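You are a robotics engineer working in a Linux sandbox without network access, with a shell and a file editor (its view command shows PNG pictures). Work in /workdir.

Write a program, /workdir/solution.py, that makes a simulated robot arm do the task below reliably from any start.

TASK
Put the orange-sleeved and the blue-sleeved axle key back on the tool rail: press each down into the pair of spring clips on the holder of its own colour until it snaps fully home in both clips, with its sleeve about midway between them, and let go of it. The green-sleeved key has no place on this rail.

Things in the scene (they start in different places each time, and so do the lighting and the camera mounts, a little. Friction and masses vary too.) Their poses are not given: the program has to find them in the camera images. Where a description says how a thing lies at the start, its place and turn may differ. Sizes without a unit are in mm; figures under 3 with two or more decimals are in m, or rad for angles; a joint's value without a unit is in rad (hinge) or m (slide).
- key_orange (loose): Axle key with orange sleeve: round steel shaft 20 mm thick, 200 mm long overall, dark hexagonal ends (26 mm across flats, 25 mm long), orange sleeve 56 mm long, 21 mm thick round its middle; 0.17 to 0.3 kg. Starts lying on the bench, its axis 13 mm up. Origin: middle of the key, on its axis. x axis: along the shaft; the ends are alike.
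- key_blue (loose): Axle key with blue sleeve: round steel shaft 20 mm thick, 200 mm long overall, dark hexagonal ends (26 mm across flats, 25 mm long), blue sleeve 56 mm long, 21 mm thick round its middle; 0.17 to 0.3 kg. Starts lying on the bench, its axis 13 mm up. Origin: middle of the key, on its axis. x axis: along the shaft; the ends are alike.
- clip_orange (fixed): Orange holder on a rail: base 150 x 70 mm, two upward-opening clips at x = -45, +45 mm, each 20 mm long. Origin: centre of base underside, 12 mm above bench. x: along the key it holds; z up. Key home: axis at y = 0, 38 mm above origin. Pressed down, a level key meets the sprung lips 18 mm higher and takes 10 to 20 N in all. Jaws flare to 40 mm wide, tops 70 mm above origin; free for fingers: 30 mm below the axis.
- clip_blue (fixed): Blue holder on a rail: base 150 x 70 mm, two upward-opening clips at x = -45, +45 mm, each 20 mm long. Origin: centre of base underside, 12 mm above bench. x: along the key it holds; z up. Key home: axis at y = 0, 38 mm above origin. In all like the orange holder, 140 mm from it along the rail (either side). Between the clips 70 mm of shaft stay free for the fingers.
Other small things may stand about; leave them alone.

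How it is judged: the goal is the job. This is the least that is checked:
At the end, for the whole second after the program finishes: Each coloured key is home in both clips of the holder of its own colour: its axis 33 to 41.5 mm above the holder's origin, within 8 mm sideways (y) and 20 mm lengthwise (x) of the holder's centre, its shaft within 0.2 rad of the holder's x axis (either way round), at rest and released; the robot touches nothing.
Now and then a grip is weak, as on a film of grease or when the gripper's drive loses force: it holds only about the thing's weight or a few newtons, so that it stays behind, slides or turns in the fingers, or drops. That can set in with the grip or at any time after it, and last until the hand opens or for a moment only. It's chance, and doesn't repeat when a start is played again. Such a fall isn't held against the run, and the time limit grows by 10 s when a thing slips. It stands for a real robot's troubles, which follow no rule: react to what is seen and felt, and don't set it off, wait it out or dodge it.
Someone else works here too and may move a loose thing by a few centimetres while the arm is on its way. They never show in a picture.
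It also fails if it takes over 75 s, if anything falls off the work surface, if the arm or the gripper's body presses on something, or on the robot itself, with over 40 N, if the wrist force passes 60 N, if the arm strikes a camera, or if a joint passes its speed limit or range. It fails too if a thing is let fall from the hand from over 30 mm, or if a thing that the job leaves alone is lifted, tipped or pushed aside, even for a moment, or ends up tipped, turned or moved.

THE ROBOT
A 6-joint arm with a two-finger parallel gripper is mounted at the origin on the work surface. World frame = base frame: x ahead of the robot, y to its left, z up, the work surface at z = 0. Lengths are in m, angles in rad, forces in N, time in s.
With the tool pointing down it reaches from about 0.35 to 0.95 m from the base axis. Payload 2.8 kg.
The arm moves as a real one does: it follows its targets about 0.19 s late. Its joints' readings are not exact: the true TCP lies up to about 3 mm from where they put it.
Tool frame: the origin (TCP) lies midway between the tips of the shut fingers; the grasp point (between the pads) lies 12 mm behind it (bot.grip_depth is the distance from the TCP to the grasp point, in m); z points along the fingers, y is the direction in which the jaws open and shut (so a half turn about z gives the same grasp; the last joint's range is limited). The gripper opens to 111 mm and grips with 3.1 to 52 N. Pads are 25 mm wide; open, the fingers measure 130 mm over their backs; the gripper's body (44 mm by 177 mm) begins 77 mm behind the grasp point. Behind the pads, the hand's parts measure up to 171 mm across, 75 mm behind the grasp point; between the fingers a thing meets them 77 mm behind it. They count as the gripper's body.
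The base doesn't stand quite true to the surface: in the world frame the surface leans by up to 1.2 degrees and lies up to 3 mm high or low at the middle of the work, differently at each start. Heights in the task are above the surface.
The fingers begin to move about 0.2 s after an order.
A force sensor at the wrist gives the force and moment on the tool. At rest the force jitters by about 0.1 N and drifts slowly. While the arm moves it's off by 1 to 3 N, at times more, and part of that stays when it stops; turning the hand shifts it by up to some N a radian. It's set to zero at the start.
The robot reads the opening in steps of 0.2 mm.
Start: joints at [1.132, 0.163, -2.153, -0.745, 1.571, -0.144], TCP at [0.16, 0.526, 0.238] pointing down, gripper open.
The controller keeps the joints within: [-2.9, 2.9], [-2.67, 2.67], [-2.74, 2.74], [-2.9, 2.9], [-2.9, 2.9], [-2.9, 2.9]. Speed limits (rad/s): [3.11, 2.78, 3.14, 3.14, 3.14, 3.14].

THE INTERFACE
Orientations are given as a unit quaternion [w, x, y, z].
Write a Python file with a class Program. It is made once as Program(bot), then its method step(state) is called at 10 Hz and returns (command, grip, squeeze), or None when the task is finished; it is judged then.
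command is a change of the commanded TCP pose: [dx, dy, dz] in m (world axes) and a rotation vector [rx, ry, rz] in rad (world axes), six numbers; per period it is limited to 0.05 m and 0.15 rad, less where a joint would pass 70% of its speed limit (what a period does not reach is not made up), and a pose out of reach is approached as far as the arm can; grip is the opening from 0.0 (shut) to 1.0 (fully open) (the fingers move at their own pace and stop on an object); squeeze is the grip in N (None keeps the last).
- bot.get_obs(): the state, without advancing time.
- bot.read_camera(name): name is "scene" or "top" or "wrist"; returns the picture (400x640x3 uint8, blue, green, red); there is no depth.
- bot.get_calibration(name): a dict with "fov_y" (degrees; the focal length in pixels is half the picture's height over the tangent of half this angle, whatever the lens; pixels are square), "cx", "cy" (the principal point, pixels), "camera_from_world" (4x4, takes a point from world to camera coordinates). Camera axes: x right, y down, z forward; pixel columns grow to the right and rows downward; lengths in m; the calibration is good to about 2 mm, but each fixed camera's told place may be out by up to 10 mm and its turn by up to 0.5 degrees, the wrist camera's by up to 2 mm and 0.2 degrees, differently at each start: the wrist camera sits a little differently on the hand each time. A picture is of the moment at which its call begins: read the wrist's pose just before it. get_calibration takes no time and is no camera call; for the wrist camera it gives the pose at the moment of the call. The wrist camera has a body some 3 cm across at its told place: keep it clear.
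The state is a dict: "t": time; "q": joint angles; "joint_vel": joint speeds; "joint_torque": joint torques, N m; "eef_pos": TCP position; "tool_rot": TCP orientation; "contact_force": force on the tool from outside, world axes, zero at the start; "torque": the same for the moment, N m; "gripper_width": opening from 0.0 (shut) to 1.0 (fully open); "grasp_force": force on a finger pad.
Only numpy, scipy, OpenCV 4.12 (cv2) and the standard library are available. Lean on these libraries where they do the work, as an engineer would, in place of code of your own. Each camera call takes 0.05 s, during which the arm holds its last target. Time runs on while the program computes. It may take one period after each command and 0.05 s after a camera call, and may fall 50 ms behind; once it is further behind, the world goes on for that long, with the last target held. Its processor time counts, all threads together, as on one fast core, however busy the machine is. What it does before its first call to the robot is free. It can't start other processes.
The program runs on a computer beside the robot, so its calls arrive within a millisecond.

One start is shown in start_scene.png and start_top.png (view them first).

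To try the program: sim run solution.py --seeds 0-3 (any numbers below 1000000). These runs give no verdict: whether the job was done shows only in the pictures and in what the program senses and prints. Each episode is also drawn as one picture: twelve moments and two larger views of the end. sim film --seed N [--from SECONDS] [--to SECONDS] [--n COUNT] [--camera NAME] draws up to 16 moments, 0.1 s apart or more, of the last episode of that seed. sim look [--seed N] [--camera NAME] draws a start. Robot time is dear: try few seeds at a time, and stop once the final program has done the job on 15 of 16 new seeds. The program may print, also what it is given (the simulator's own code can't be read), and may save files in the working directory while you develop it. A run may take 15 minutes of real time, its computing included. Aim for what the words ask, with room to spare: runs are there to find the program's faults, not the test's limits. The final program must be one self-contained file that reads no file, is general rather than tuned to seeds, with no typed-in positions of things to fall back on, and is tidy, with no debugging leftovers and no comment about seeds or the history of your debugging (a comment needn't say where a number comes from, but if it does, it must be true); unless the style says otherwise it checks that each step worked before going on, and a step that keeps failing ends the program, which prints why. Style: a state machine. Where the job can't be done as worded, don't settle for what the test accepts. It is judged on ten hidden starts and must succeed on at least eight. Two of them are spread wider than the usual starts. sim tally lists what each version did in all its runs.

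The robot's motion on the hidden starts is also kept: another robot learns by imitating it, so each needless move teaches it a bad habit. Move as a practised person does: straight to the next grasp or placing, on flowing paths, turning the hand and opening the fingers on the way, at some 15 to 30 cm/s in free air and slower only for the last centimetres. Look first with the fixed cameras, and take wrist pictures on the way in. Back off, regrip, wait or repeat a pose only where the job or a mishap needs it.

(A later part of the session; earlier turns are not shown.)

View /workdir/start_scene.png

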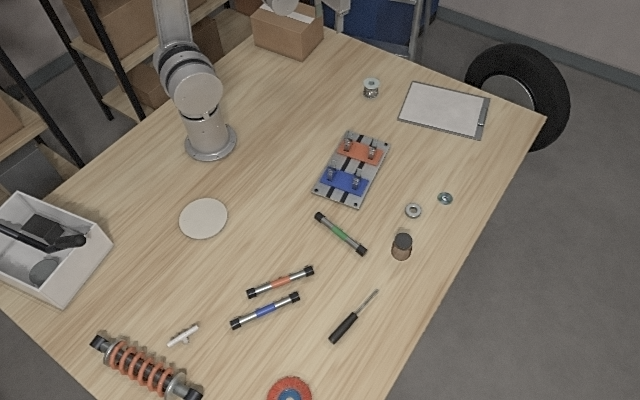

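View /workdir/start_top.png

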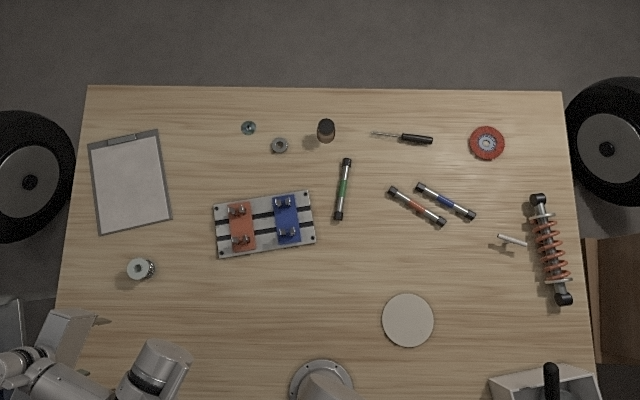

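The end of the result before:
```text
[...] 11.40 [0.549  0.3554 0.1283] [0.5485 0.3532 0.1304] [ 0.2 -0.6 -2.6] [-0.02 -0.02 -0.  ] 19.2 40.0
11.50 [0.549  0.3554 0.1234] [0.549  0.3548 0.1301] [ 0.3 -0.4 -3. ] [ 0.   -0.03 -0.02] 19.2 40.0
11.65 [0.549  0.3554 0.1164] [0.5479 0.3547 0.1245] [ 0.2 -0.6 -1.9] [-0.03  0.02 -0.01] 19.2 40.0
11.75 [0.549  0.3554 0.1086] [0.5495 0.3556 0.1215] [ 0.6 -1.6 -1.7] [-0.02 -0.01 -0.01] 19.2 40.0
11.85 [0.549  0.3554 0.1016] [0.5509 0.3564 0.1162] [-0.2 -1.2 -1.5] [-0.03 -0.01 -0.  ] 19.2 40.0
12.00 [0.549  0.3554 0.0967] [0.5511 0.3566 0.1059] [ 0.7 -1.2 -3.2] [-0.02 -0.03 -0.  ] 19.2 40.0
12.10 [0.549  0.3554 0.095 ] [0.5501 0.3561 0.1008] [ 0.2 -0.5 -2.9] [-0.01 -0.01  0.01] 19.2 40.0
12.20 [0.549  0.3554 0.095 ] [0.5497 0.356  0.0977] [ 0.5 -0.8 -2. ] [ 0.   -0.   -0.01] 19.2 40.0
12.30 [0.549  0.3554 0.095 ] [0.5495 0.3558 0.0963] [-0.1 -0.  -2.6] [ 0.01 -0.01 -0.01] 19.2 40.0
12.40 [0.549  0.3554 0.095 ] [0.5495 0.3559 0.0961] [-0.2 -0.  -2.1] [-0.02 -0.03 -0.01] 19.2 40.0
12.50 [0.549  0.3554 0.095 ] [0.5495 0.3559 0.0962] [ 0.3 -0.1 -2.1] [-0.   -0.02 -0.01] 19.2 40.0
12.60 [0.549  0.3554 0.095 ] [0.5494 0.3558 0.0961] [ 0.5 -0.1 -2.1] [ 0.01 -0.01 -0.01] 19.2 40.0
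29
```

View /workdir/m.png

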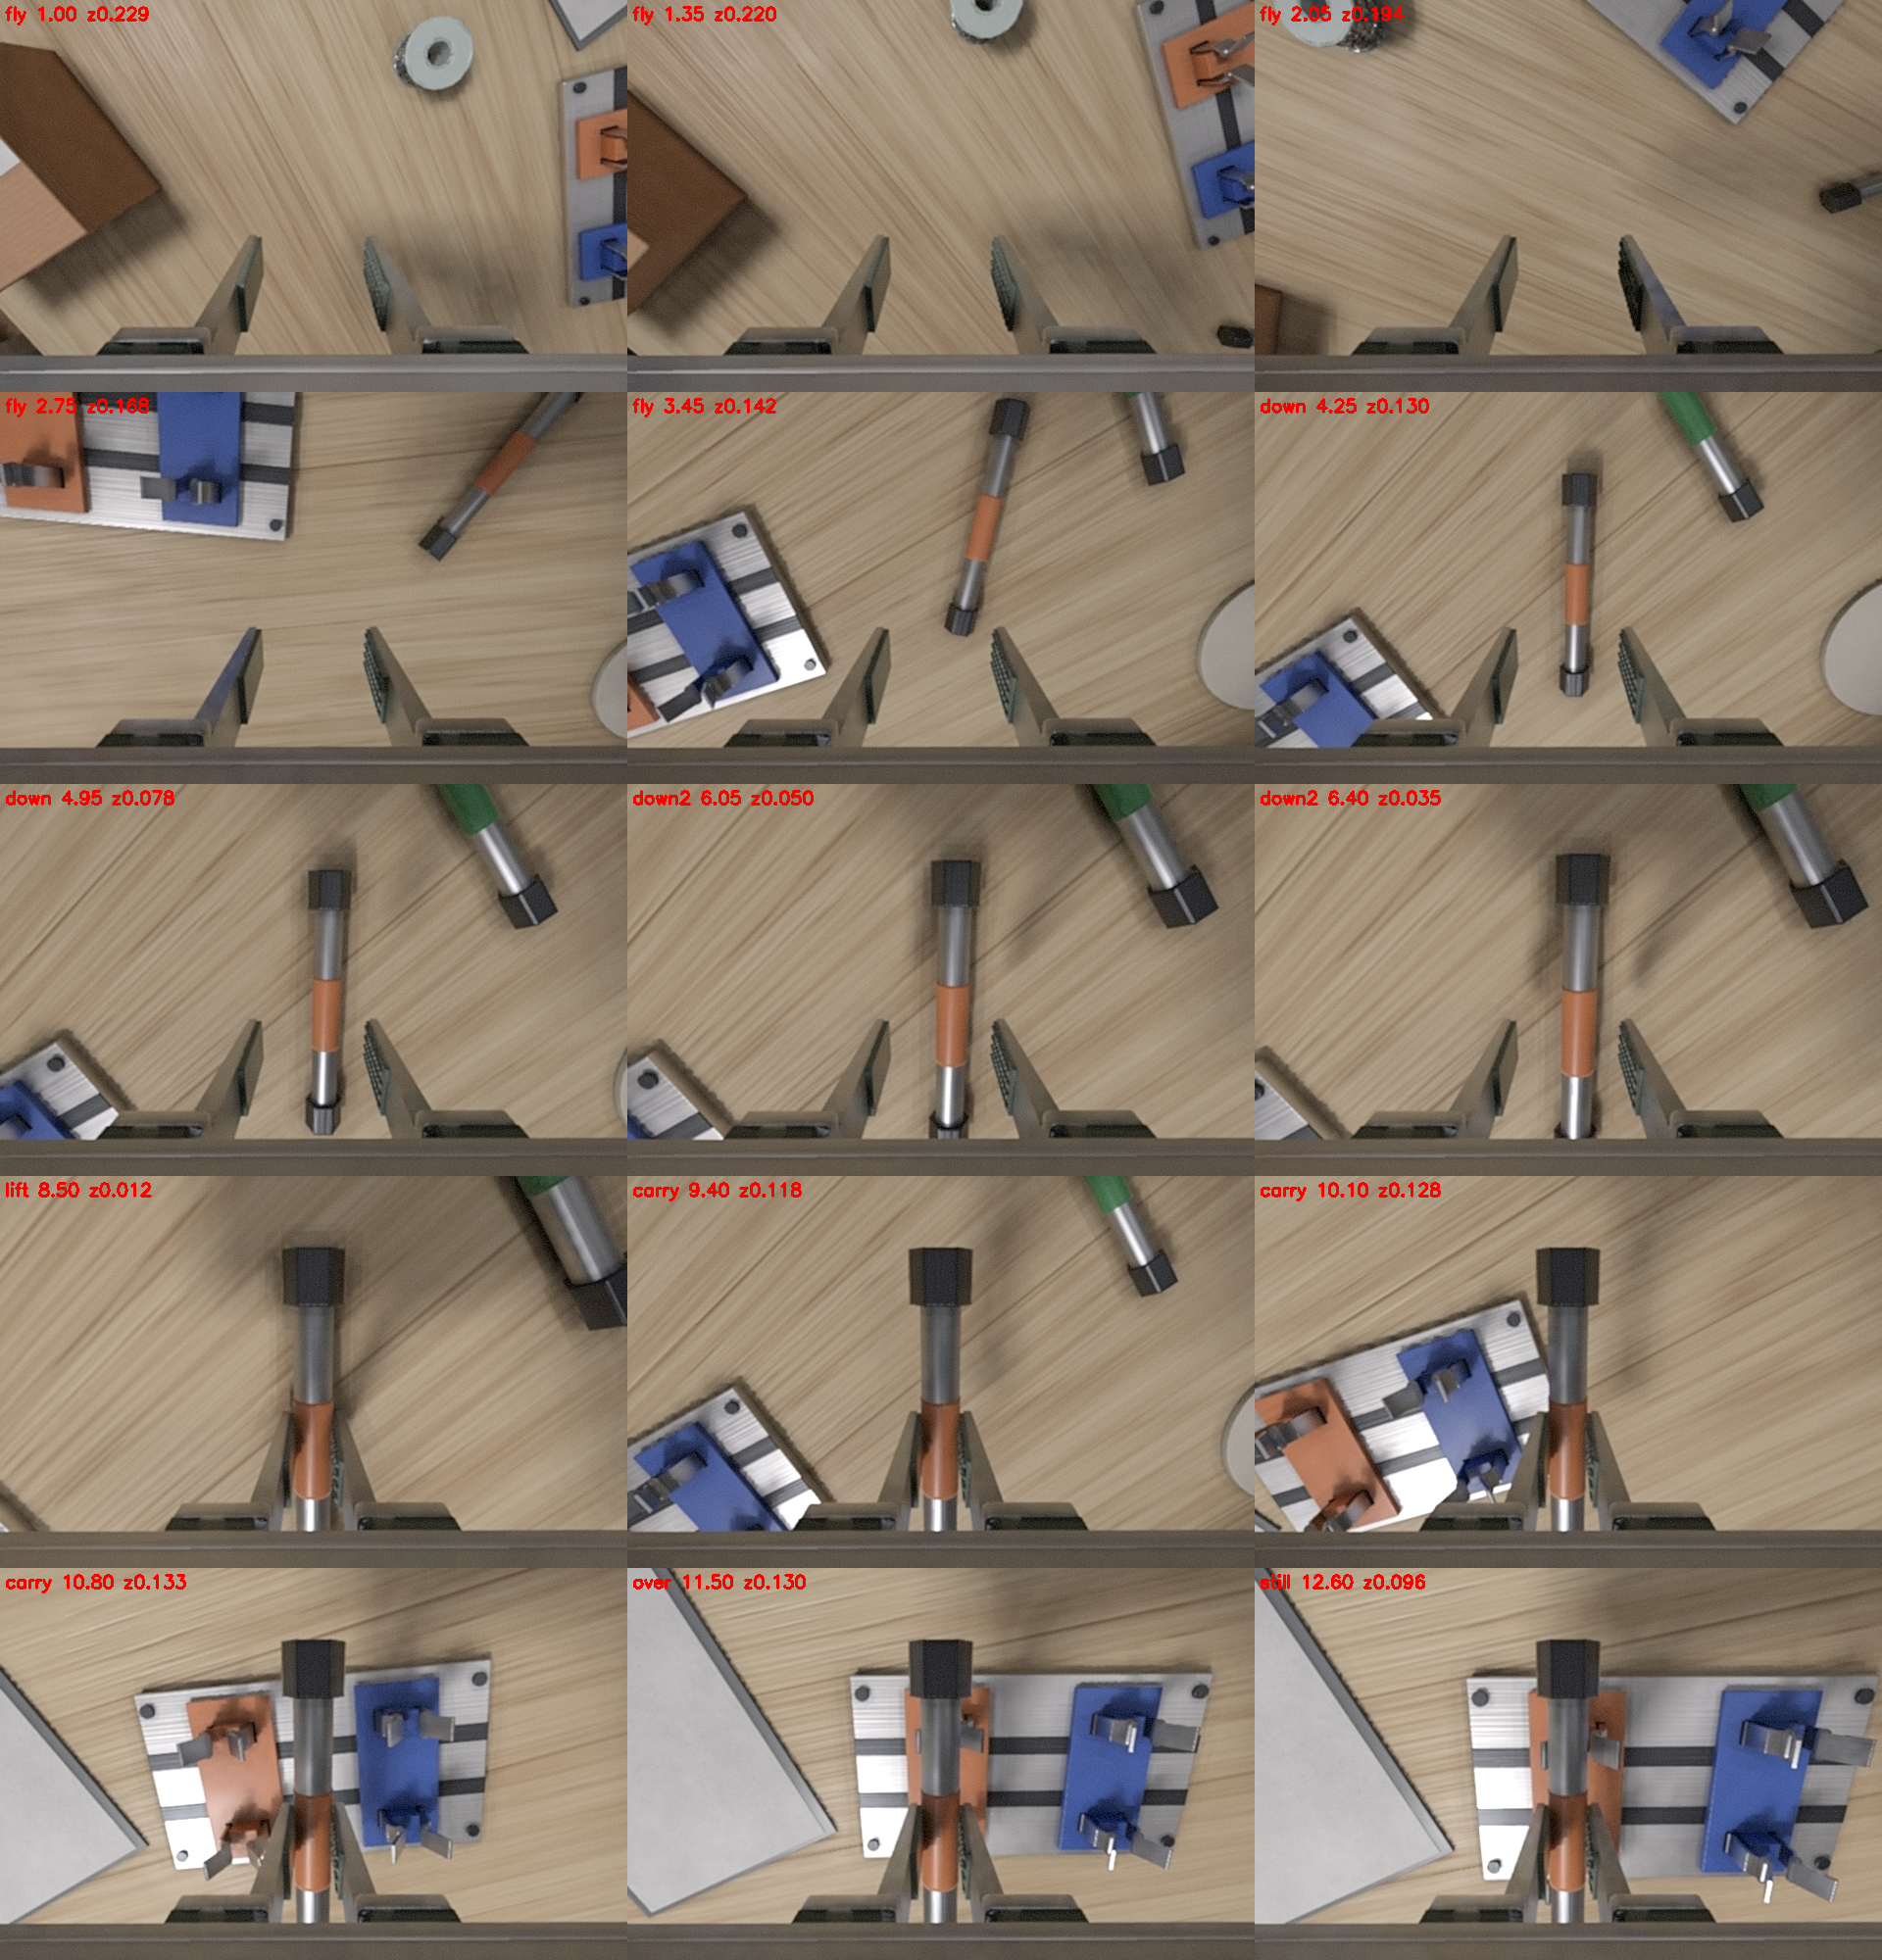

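```bash
cd /workdir; cat > part1.py <<'E'
"""Put the orange and the blue axle key into the spring clips of their holders.

A state machine (class Program) finds keys and rail with a fixed camera, refines them
with the wrist camera on the way in, presses each key home by feel, and checks the
result in a wrist picture as the hand leaves.

A pose is [x, y, z, yaw, pitch, roll] in m and rad. The hand's pose is that of an
upright frame at the TCP: x along a held key, y across the jaws, z towards the wrist.
"""
import itertools

import cv2
import numpy as np
from scipy.ndimage import gaussian_filter1d
from scipy.optimize import least_squares
from scipy.spatial.transform import Rotation

cv2.setNumThreads(1)

COLOURS = ("orange", "blue")

# Keys, holders and hand.
KEY_REST_Z = 0.013          # axis of a key lying on the bench
RAIL_Z = 0.012              # holder origin above the bench
HOME_Z = 0.038              # axis of a seated key above the holder origin
LIPS = 0.018                # a key meets the lips this far above home
CLIP_TOP = 0.070            # above the holder origin
HOLDER_Y = {"orange": 0.070, "blue": -0.070}    # in the rail's frame
MAX_OPENING = 0.111
FINGER_THICKNESS = 0.010
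PAD_WIDTH = 0.025
REACH = (0.33, 0.95)


# ---------------------------------------------------------------- geometry

def wrap(angle, period=2 * np.pi):
    return (angle + period / 2) % period - period / 2


def matrix(pose):
    out = np.eye(4)
    out[:3, :3] = Rotation.from_euler("ZYX", pose[3:]).as_matrix()
    out[:3, 3] = pose[:3]
    return out


def pose_of(mat):
    return np.r_[mat[:3, 3], Rotation.from_matrix(mat[:3, :3]).as_euler("ZYX")]


def compose(a, b):
    return pose_of(matrix(a) @ matrix(b))


def inverse(pose):
    return pose_of(np.linalg.inv(matrix(pose)))


def shift(x=0.0, y=0.0, z=0.0):
    return np.array([x, y, z, 0.0, 0.0, 0.0])


def facing(pose, yaw):
    """The pose of a thing whose ends are alike, taken the way round nearest to yaw."""
    if abs(wrap(pose[3] - yaw)) > np.pi / 2:
        pose = compose(pose, [0, 0, 0, np.pi, 0, 0])
    return np.r_[pose[:3], yaw + wrap(pose[3] - yaw), pose[4:]]


def place(poses, points):
    """Points (m, 3) of a thing at one pose (6,) or at many (n, 6)."""
    rot = Rotation.from_euler("ZYX", poses[..., 3:]).as_matrix()
    return points @ np.swapaxes(rot, -1, -2) + poses[..., None, :3]


def grid(*axes):
    return np.stack(np.meshgrid(*axes, indexing="ij"), -1).reshape(-1, len(axes))


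def prism(x0, x1, radius, sides):
    turn = np.arange(sides) * 2 * np.pi / sides
    return np.array([[x, radius * np.cos(a), radius * np.sin(a)] for x in (x0, x1) for a in turn])


def hand_pose(state):
    rot = Rotation.from_quat(np.roll(state["tool_rot"], -1)) * Rotation.from_euler("x", np.pi)
    return np.r_[state["eef_pos"], rot.as_euler("ZYX")]


# ---------------------------------------------------------------- vision

def darkness(bgr):
    return -np.log(bgr.mean(-1) + 8)


def tint(bgr, colour):
    """How strongly pixels show a colour, whatever their brightness; about 1 for paint."""
    b, g, r = np.moveaxis(np.log(bgr + 8), -1, 0)
    if colour == "orange":
        return (r - 1.5 * g + 0.5 * b) / 0.3
    if colour == "blue":
        return (b - np.maximum(g, r)) / 0.4
    return (g - np.maximum(b, r)) / 0.25


def paint(colour):
    """A signal that falls by about 1 across the outline of a painted part."""
    weights = {"orange": (-0.3, -0.7, 1), "blue": (1, -0.3, -0.7), "green": (-0.3, 1, -0.7)}[colour]
    return lambda bgr: bgr @ np.array(weights) / 35


HEX_ENDS = [prism(-0.100, -0.075, 0.015, 6), prism(0.075, 0.100, 0.015, 6)]
SLEEVE = prism(-0.028, 0.028, 0.0105, 16)
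SHAFT = prism(-0.075, 0.075, 0.0105, 8)
HOLDER_BASE = grid([-0.075, 0.075], [-0.035, 0.035], [0.0, 0.008])
CLIPS = [grid([x - 0.010, x + 0.010], [y - 0.021, y + 0.021], [0.008, CLIP_TOP])
         for x in (-0.045, 0.045) for y in HOLDER_Y.values()]
RAIL_PARTS = [(HOLDER_BASE + [0, y, 0], paint(colour)) for colour, y in HOLDER_Y.items()]


def key_parts(colour):
    """Convex parts of a key, each with the signal that marks its outline."""
    return [(end, darkness) for end in HEX_ENDS] + [(SLEEVE, paint(colour))]


def hand_parts(opening):
    """Convex parts of the hand that stand in the wrist camera's view."""
    parts = [grid([-0.024, 0.024], [-0.09, 0.09], [0.085, 0.11])]
    for side in (-1, 1):
        inner = opening / 2
        parts.append(np.vstack([
            grid([-0.010, 0.010], side * (inner + np.array([0, 0.005])), [0.0]),
            grid([-0.013, 0.013], side * (inner + np.array([0, 0.012])), [0.02, 0.08])]))
        parts.append(grid([-0.015, 0.015], side * (inner + np.array([0, 0.042])), [0.075, 0.09]))
    return parts


class View:
    """One calibrated picture, with a mask of the pixels that are not known to be hidden."""

    def __init__(self, image, calibration, hand=None):
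        self.image = image.astype(np.float32)
        self.smooth = cv2.GaussianBlur(self.image, (0, 0), 0.7 if hand is None else 1.5)
        self.hand = hand
        self.focal = image.shape[0] / 2 / np.tan(np.radians(calibration["fov_y"]) / 2)
        self.centre = np.array([calibration["cx"], calibration["cy"]])
        self.extrinsic = np.array(calibration["camera_from_world"])
        self.clear = np.zeros(image.shape[:2], np.uint8)
        self.clear[2:-2, 2:-2] = 1

    def to_camera(self, points):
        return points @ self.extrinsic[:3, :3].T + self.extrinsic[:3, 3]

    def project(self, points):
        cam = self.to_camera(points)
        return cam[..., :2] / np.maximum(cam[..., 2:], 0.01) * self.focal + self.centre

    def hide(self, pose, parts):
        for part in parts:
            hull = cv2.convexHull(self.project(place(pose, part)).round().astype(np.int32))
            cv2.fillConvexPoly(self.clear, hull, 0)
            cv2.polylines(self.clear, [hull], True, 0, 3)

    def look(self, pixels):
        """Smoothed colours at the pixels, and which of them can be seen."""
        height, width = self.clear.shape
        u = np.clip(pixels[..., 0] + 0.5, 0, width - 1).astype(int)
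        v = np.clip(pixels[..., 1] + 0.5, 0, height - 1).astype(int)
        return self.smooth[v, u], self.clear[v, u] > 0

    def outline(self, pose, part):
        """Model points along a convex part's silhouette, their pixels and outward normals."""
        pixels = self.project(place(pose, part))
        hull = cv2.convexHull(pixels.astype(np.float32), returnPoints=False).ravel()
        hull = np.r_[hull, hull[0]]
        sides = np.diff(pixels[hull], axis=0)
        lengths = np.linalg.norm(sides, axis=1) + 1e-9
        ends = np.r_[0, np.cumsum(lengths)]
        along = (np.arange(OUTLINE_POINTS) + 0.5) / OUTLINE_POINTS * ends[-1]
        points = np.column_stack([np.interp(along, ends, c) for c in part[hull].T])
        side = np.searchsorted(ends, along) - 1
        normals = sides[side, ::-1] * [1, -1] / lengths[side, None]
        return points, self.project(place(pose, points)), normals

    def edges(self, pose, part, signal, span):
        """Search up to span pixels across a part's silhouette for its edge in the picture.

        Returns model points, edge pixels, normals, and how many points were in view.
        """
        points, pixels, normals = self.outline(pose, part)
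        steps = np.arange(-span - 1, span + 1.01, 0.5)
        lines = pixels[:, None] + steps[:, None] * normals[:, None]
        seen = self.look(lines)[1]
        profile = signal(cv2.remap(self.image, lines.astype(np.float32), None, cv2.INTER_LINEAR))
        fall = -gaussian_filter1d(profile, 2.0, axis=1, order=1, mode="nearest") * seen
        best = np.argmax((fall * (1 - 0.4 * (steps / steps[-1]) ** 2))[:, 1:-1], axis=1) + 1
        before, peak, after = (fall[np.arange(len(best)), best + k] for k in (-1, 0, 1))
        fraction = np.clip(0.5 * (before - after) / np.minimum(before - 2 * peak + after, -1e-6), -1, 1)
        edge = pixels + (steps[best] + 0.5 * fraction)[:, None] * normals
        in_view = seen[:, np.abs(steps) <= 2].all(1)
        found = in_view & (peak > 0.035)
        return points[found], edge[found], normals[found], in_view.sum()

    def fit(self, parts, start, sigma, spans=(8, 4, 3)):
        """Fit a thing's outline to the picture; sigma is how far it may be from start.

        Returns its pose and, for each part, how many outline points match and are in view.
        """
        def misses(change):
            return ((self.project(place(start + change * sigma, points)) - edge) * normals).sum(1)

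        def residuals(change):
            miss = misses(change)
            return np.r_[np.sign(miss) * np.sqrt(np.log1p((miss / soft) ** 2)) * soft, change]

        change = np.zeros(6)
        for span in spans:
            soft = span / 3
            found = [self.edges(start + change * sigma, *part, span) for part in parts]
            points, edge, normals = (np.vstack([f[k] for f in found]) for k in range(3))
            change = least_squares(residuals, change, max_nfev=6).x
        owner = np.repeat(np.arange(len(parts)), [len(f[0]) for f in found])
        matched = np.bincount(owner[np.abs(misses(change)) < 1.5], minlength=len(parts))
        return start + change * sigma, matched, np.array([f[3] for f in found])

    def painted(self, colour, xy, z):
        """Those places xy, at height z, where the picture shows the colour."""
        points = np.c_[xy, np.full(len(xy), z)]
        bgr, seen = self.look(self.project(points))
        if not seen.any():
            return points[:0]
        strength = tint(bgr, colour)
        background = np.clip(np.median(strength[seen]), -0.1, 0.3)
        return points[seen & (strength > background + 0.35)]


OUTLINE_POINTS = 48
KEY_PROBES = np.array([[[side * x, y, 0.005] for x, y in (
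    (0.088, 0),                                                 # dark end
    (0.064, 0), (0.114, 0), (0.088, 0.026), (0.088, -0.026),    # all round it
    (0.006, 0), (0.019, 0),                                     # sleeve
    (0.040, 0))] for side in (-1, 1)]).reshape(-1, 3)           # bare shaft
HOLDER_INSIDE = grid([-0.069, -0.02, 0.0, 0.02, 0.069], [-0.029, 0.029], [0.008])
HOLDER_OUTSIDE = np.vstack([grid([-0.069, -0.02, 0.02, 0.069], [-0.043, 0.043], [0.004]),
                            grid([-0.083, 0.083], [-0.029, 0.029], [0.004])])
WORK_AREA = np.array([p for p in grid(np.arange(0.15, 0.96, 0.005), np.arange(-0.8, 0.8, 0.005))
                      if REACH[0] < np.hypot(*p) < REACH[1]])


def around(pose, radius, step=0.004):
    offsets = np.arange(-radius, radius + 1e-6, step)
    return grid(offsets, offsets) + pose[:2]


def key_scores(view, colour, poses):
    """How much the picture looks like a key at each pose: two dark ends and a short sleeve."""
    bgr, seen = view.look(view.project(place(poses, KEY_PROBES)))
    bgr, seen = bgr.reshape(-1, 2, 8, 3), seen.reshape(-1, 2, 8)
    dark, tinted = darkness(bgr), tint(bgr, colour)
    contrast = np.sort(dark[..., :1] - dark[..., 1:5], axis=-1)
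    ends = np.tanh(contrast[..., :2] @ [0.3, 0.7] / 0.6) * seen[..., 0]
    sleeve = np.tanh((tinted[..., 5:7].mean(-1) - np.maximum(tinted[..., [1, 7]].mean(-1), 0)) / 0.6)
    return np.clip(ends, 0, 1).prod(1) ** 0.5 * np.clip(sleeve, 0, 1).prod(1) ** 0.5


def fit_key(view, colour, start, sigma, spans=(8, 4, 3), both_ends=True):
    """The key's pose near start, or None if its outline isn't there."""
    pose, matched, in_view = view.fit(key_parts(colour), start, np.array(sigma), spans)
    ends = matched[:2] >= 0.4 * OUTLINE_POINTS
    good = (ends.all() if both_ends else ends.any()) and matched.sum() >= 0.55 * in_view.sum()
    return pose if good and matched[2] >= 0.15 * in_view[2] else None


def find_key(view, colour, area, heights, pitches=(0.0,)):
    """Search an area of the picture for a key lying at any of the heights and pitches."""
    turns = grid(np.arange(0, np.pi, 0.05), pitches, [0.0])
    end_offsets = place(np.c_[np.zeros_like(turns), turns], KEY_PROBES[[0, 8]])
    poses = []
    for z in heights:
        centres = view.painted(colour, area, z + 0.005)[:, :2]
        centres = np.c_[centres, np.full(len(centres), z)]
        bgr, seen = view.look(view.project(centres[:, None, None] + end_offsets))
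        dark = np.where(seen, -bgr.sum(-1), -np.inf).min(-1)
        which, turn = np.unravel_index(np.argsort(-dark, axis=None)[:2500], dark.shape)
        poses.append(np.c_[centres[which], turns[turn]])
    poses = np.vstack(poses)
    if not len(poses):
        return None
    scores = key_scores(view, colour, poses)
    if scores.max() < 0.3:
        return None
    # A fixed camera is too far off to tell height and pitch from the outline.
    depth = (0.01, 0.1) if view.hand is not None else (0.0005, 0.002)
    return fit_key(view, colour, poses[scores.argmax()], [0.01, 0.01, depth[0], 0.1, depth[1], 0.01])


def rail_scores(view, poses):
    """How much the picture looks like the two holders at each pose of the rail."""
    total = 0.0
    for colour, y in HOLDER_Y.items():
        means = []
        for probes in (HOLDER_INSIDE, HOLDER_OUTSIDE):
            bgr, seen = view.look(view.project(place(poses, probes + [0, y, 0])))
            means.append((np.clip(2 * tint(bgr, colour), 0, 1) * seen).sum(1) / (seen.sum(1) + 1))
        total = total + (means[0] - means[1]) / 2
    return total


def fit_rail(view, poses, sigma):
    """The rail's pose near the likeliest of the poses, or None if too little of it shows."""
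    if not len(poses):
        return None
    start = poses[rail_scores(view, poses).argmax()]
    view.hide(start, CLIPS)
    pose, matched, in_view = view.fit(RAIL_PARTS, start, np.array(sigma))
    good = matched.min() >= 8 and matched.sum() >= max(0.6 * OUTLINE_POINTS, 0.55 * in_view.sum())
    return pose if good else None


def find_rail(view):
    """Search a fixed camera's picture for the rail, starting from the blue holder."""
    centres = view.painted("blue", WORK_AREA[::2], RAIL_Z + 0.008)[:, :2]
    which, yaw = grid(np.arange(len(centres)), np.arange(-np.pi, np.pi, 0.1)).T
    xy = centres[which.astype(int)] - HOLDER_Y["blue"] * np.c_[-np.sin(yaw), np.cos(yaw)]
    poses = np.c_[xy, np.full(len(xy), RAIL_Z), yaw, np.zeros((len(xy), 2))]
    if len(poses):
        orange = place(poses, np.array([[0, HOLDER_Y["orange"], 0.008]]))[:, 0]
        poses = poses[tint(view.look(view.project(orange))[0], "orange") > 0.4]
    return fit_rail(view, poses, [0.01, 0.01, 0.0005, 0.1, 0.002, 0.002])
E
cat > t1.py <<'E'
import pickle,glob,time
from part1 import *
np.set_printoptions(precision=4,suppress=True,linewidth=200)
for f in sorted(glob.glob('data/s0_*')):
    d=pickle.load(open(f,'rb')); print(f)
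    r={}
    for n in ('top','scene'):
        t=time.process_time()
        v=View(d[n][1],d[n][0]); r[n]=[find_key(v,c,WORK_AREA,[0.013]) for c in ('orange','blue','green')]+[find_rail(v)]
        r[n+'t']=time.process_time()-t
    for a,b in zip(r['top'],r['scene']): print('  ',None if a is None else a[:4],None if a is None or b is None else (facing(b,a[3])-a)[[0,1,3]], 'scene None' if b is None else '')
    print('  ',r['topt'],r['scenet'])
E
OMP_NUM_THREADS=1 python3 t1.py
```

```text
data/s0_1799217262778355793.pkl
   None None scene None
   [ 0.5462 -0.4159  0.0129  1.6899] [-0.0143  0.0037  0.0112] 
   [ 0.5247 -0.2122  0.013  -0.0755] [-0.0171  0.0073 -0.0012] 
   [ 0.5352  0.2887  0.012  -0.2073] [-0.0214  0.0163  0.0296] 
   0.16080291199999996 0.13598522700000004
data/s0_1799217280411257939.pkl
   [ 0.6555 -0.2824  0.013   2.4546] [-0.0114  0.0087 -0.0001] 
   [ 0.5772 -0.0351  0.013   2.0466] None scene None
   [ 0.4459 -0.2884  0.013   2.9626] [-0.0097  0.0079 -0.0055] 
   [ 0.4197  0.2461  0.012  -0.1749] [-0.0151  0.0126  0.0281] 
   0.153846535 0.16369831700000004
data/s0_1799217280705304699.pkl
   None None 
   None None scene None
   [ 0.6214 -0.1751  0.0129  0.0949] [-0.0033  0.0041  0.0033] 
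   [ 0.5041  0.3213  0.012  -0.183 ] [-0.0085  0.0101  0.0178] 
   0.15394435200000012 0.16351739900000006
data/s0_1799217280862650727.pkl
   [ 0.5734 -0.3374  0.013   0.9024] [0.0008 0.0052 0.0159] 
   [ 0.5125 -0.187   0.013   2.2059] None scene None
   [ 0.657  -0.1548  0.013   0.1546] [-0.0027  0.0042  0.0183] 
   [0.5554 0.133  0.012  0.0207] [-0.0011  0.0028  0.0214] 
   0.15051991899999995 0.171506854
data/s0_1799217281078785300.pkl
   [ 0.6161 -0.1703  0.0129  1.6643] [ 0.0131 -0.0137  0.0096] 
   [0.5675 0.0236 0.0129 2.8181] [ 0.011  -0.0128 -0.0061] 
   [ 0.547  -0.331   0.0129  0.2029] [ 0.0119 -0.0148 -0.0107] 
   [0.6147 0.2616 0.012  0.1677] [ 0.0115 -0.0116  0.0147] 
   0.16172482099999996 0.15852926600000017
data/s0_1799217284323866098.pkl
   [ 0.5337 -0.1245  0.0129  1.6407] [ 0.0006 -0.006   0.0272] 
   [ 0.5241 -0.3707  0.0129  3.0663] [ 0.005  -0.0101  0.0106] 
   [0.703  0.0265 0.0129 0.1029] [-0.0025 -0.0028  0.0152] 
   [0.5231 0.3064 0.012  3.0532] [-0.0089 -0.0013  0.0014] 
   0.15299098900000008 0.14526693499999999
data/s0_1799217285588798511.pkl
   [ 0.518  -0.2359  0.013   1.3041] [-0.0057  0.0075  0.0036] 
   [ 0.4251 -0.0215  0.013   1.8395] [-0.0065  0.0101 -0.008 ] 
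   [ 0.5859 -0.0738  0.013   2.994 ] [-0.0068  0.0087 -0.0071] 
   [ 0.6079  0.1431  0.012  -0.1135] [-0.0061  0.0126  0.0135] 
   0.15148333600000008 0.1556796410000003
data/s0_1799217285629995709.pkl
   None None 
   None None scene None
   [ 0.5264 -0.1499  0.013   0.417 ] [ 0.0013  0.0066 -0.0103] 
   [ 0.4343  0.1328  0.012  -3.1814] [ 0.0013  0.0087 -0.0198] 
   0.1500992069999998 0.1626425079999998
data/s0_1799217286243656653.pkl
   None None 
   None None 
   [ 0.545  -0.3529  0.013   2.9228] [ 0.013  -0.0003  0.0014] 
   [ 0.4301  0.2714  0.012  -3.0226] [ 0.0155 -0.0082 -0.0217] 
   0.15293495299999993 0.16760294799999986
data/s0_1799217289518315094.pkl
   [ 0.661  -0.1661  0.013   2.5938] [-0.0148  0.0055 -0.0022] 
   None None 
   [ 0.523  -0.2376  0.013   3.1266] [-0.0159  0.0054 -0.0004] 
   [ 0.6438  0.153   0.012  -3.0277] [-0.013   0.0074 -0.0276] 
   0.15201151200000007 0.14732331799999976
data/s0_1799217290306289811.pkl
   [ 0.5446 -0.407   0.0129  2.6969] [ 0.0083  0.0074 -0.0091] 
   [ 0.5584 -0.191   0.0129  2.1471] [0.0068 0.0104 0.0064] 
   [ 0.6671 -0.1075  0.0129  3.1263] [ 0.0077  0.0106 -0.0142] 
   [ 0.6085  0.094   0.012  -0.1616] [0.0066 0.0136 0.0303] 
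   0.1572215739999998 0.17459277100000037
data/s0_1799217290750497549.pkl
   [ 0.4292 -0.2645  0.013   2.1412] [ 0.0011 -0.0081 -0.0039] 
   None None 
   [ 0.6401 -0.4235  0.013   0.0874] [ 0.0001 -0.0066  0.004 ] 
   [0.4905 0.3062 0.012  2.965 ] [ 0.0025 -0.0101 -0.0213] 
   0.155232834 0.1633631229999999
```

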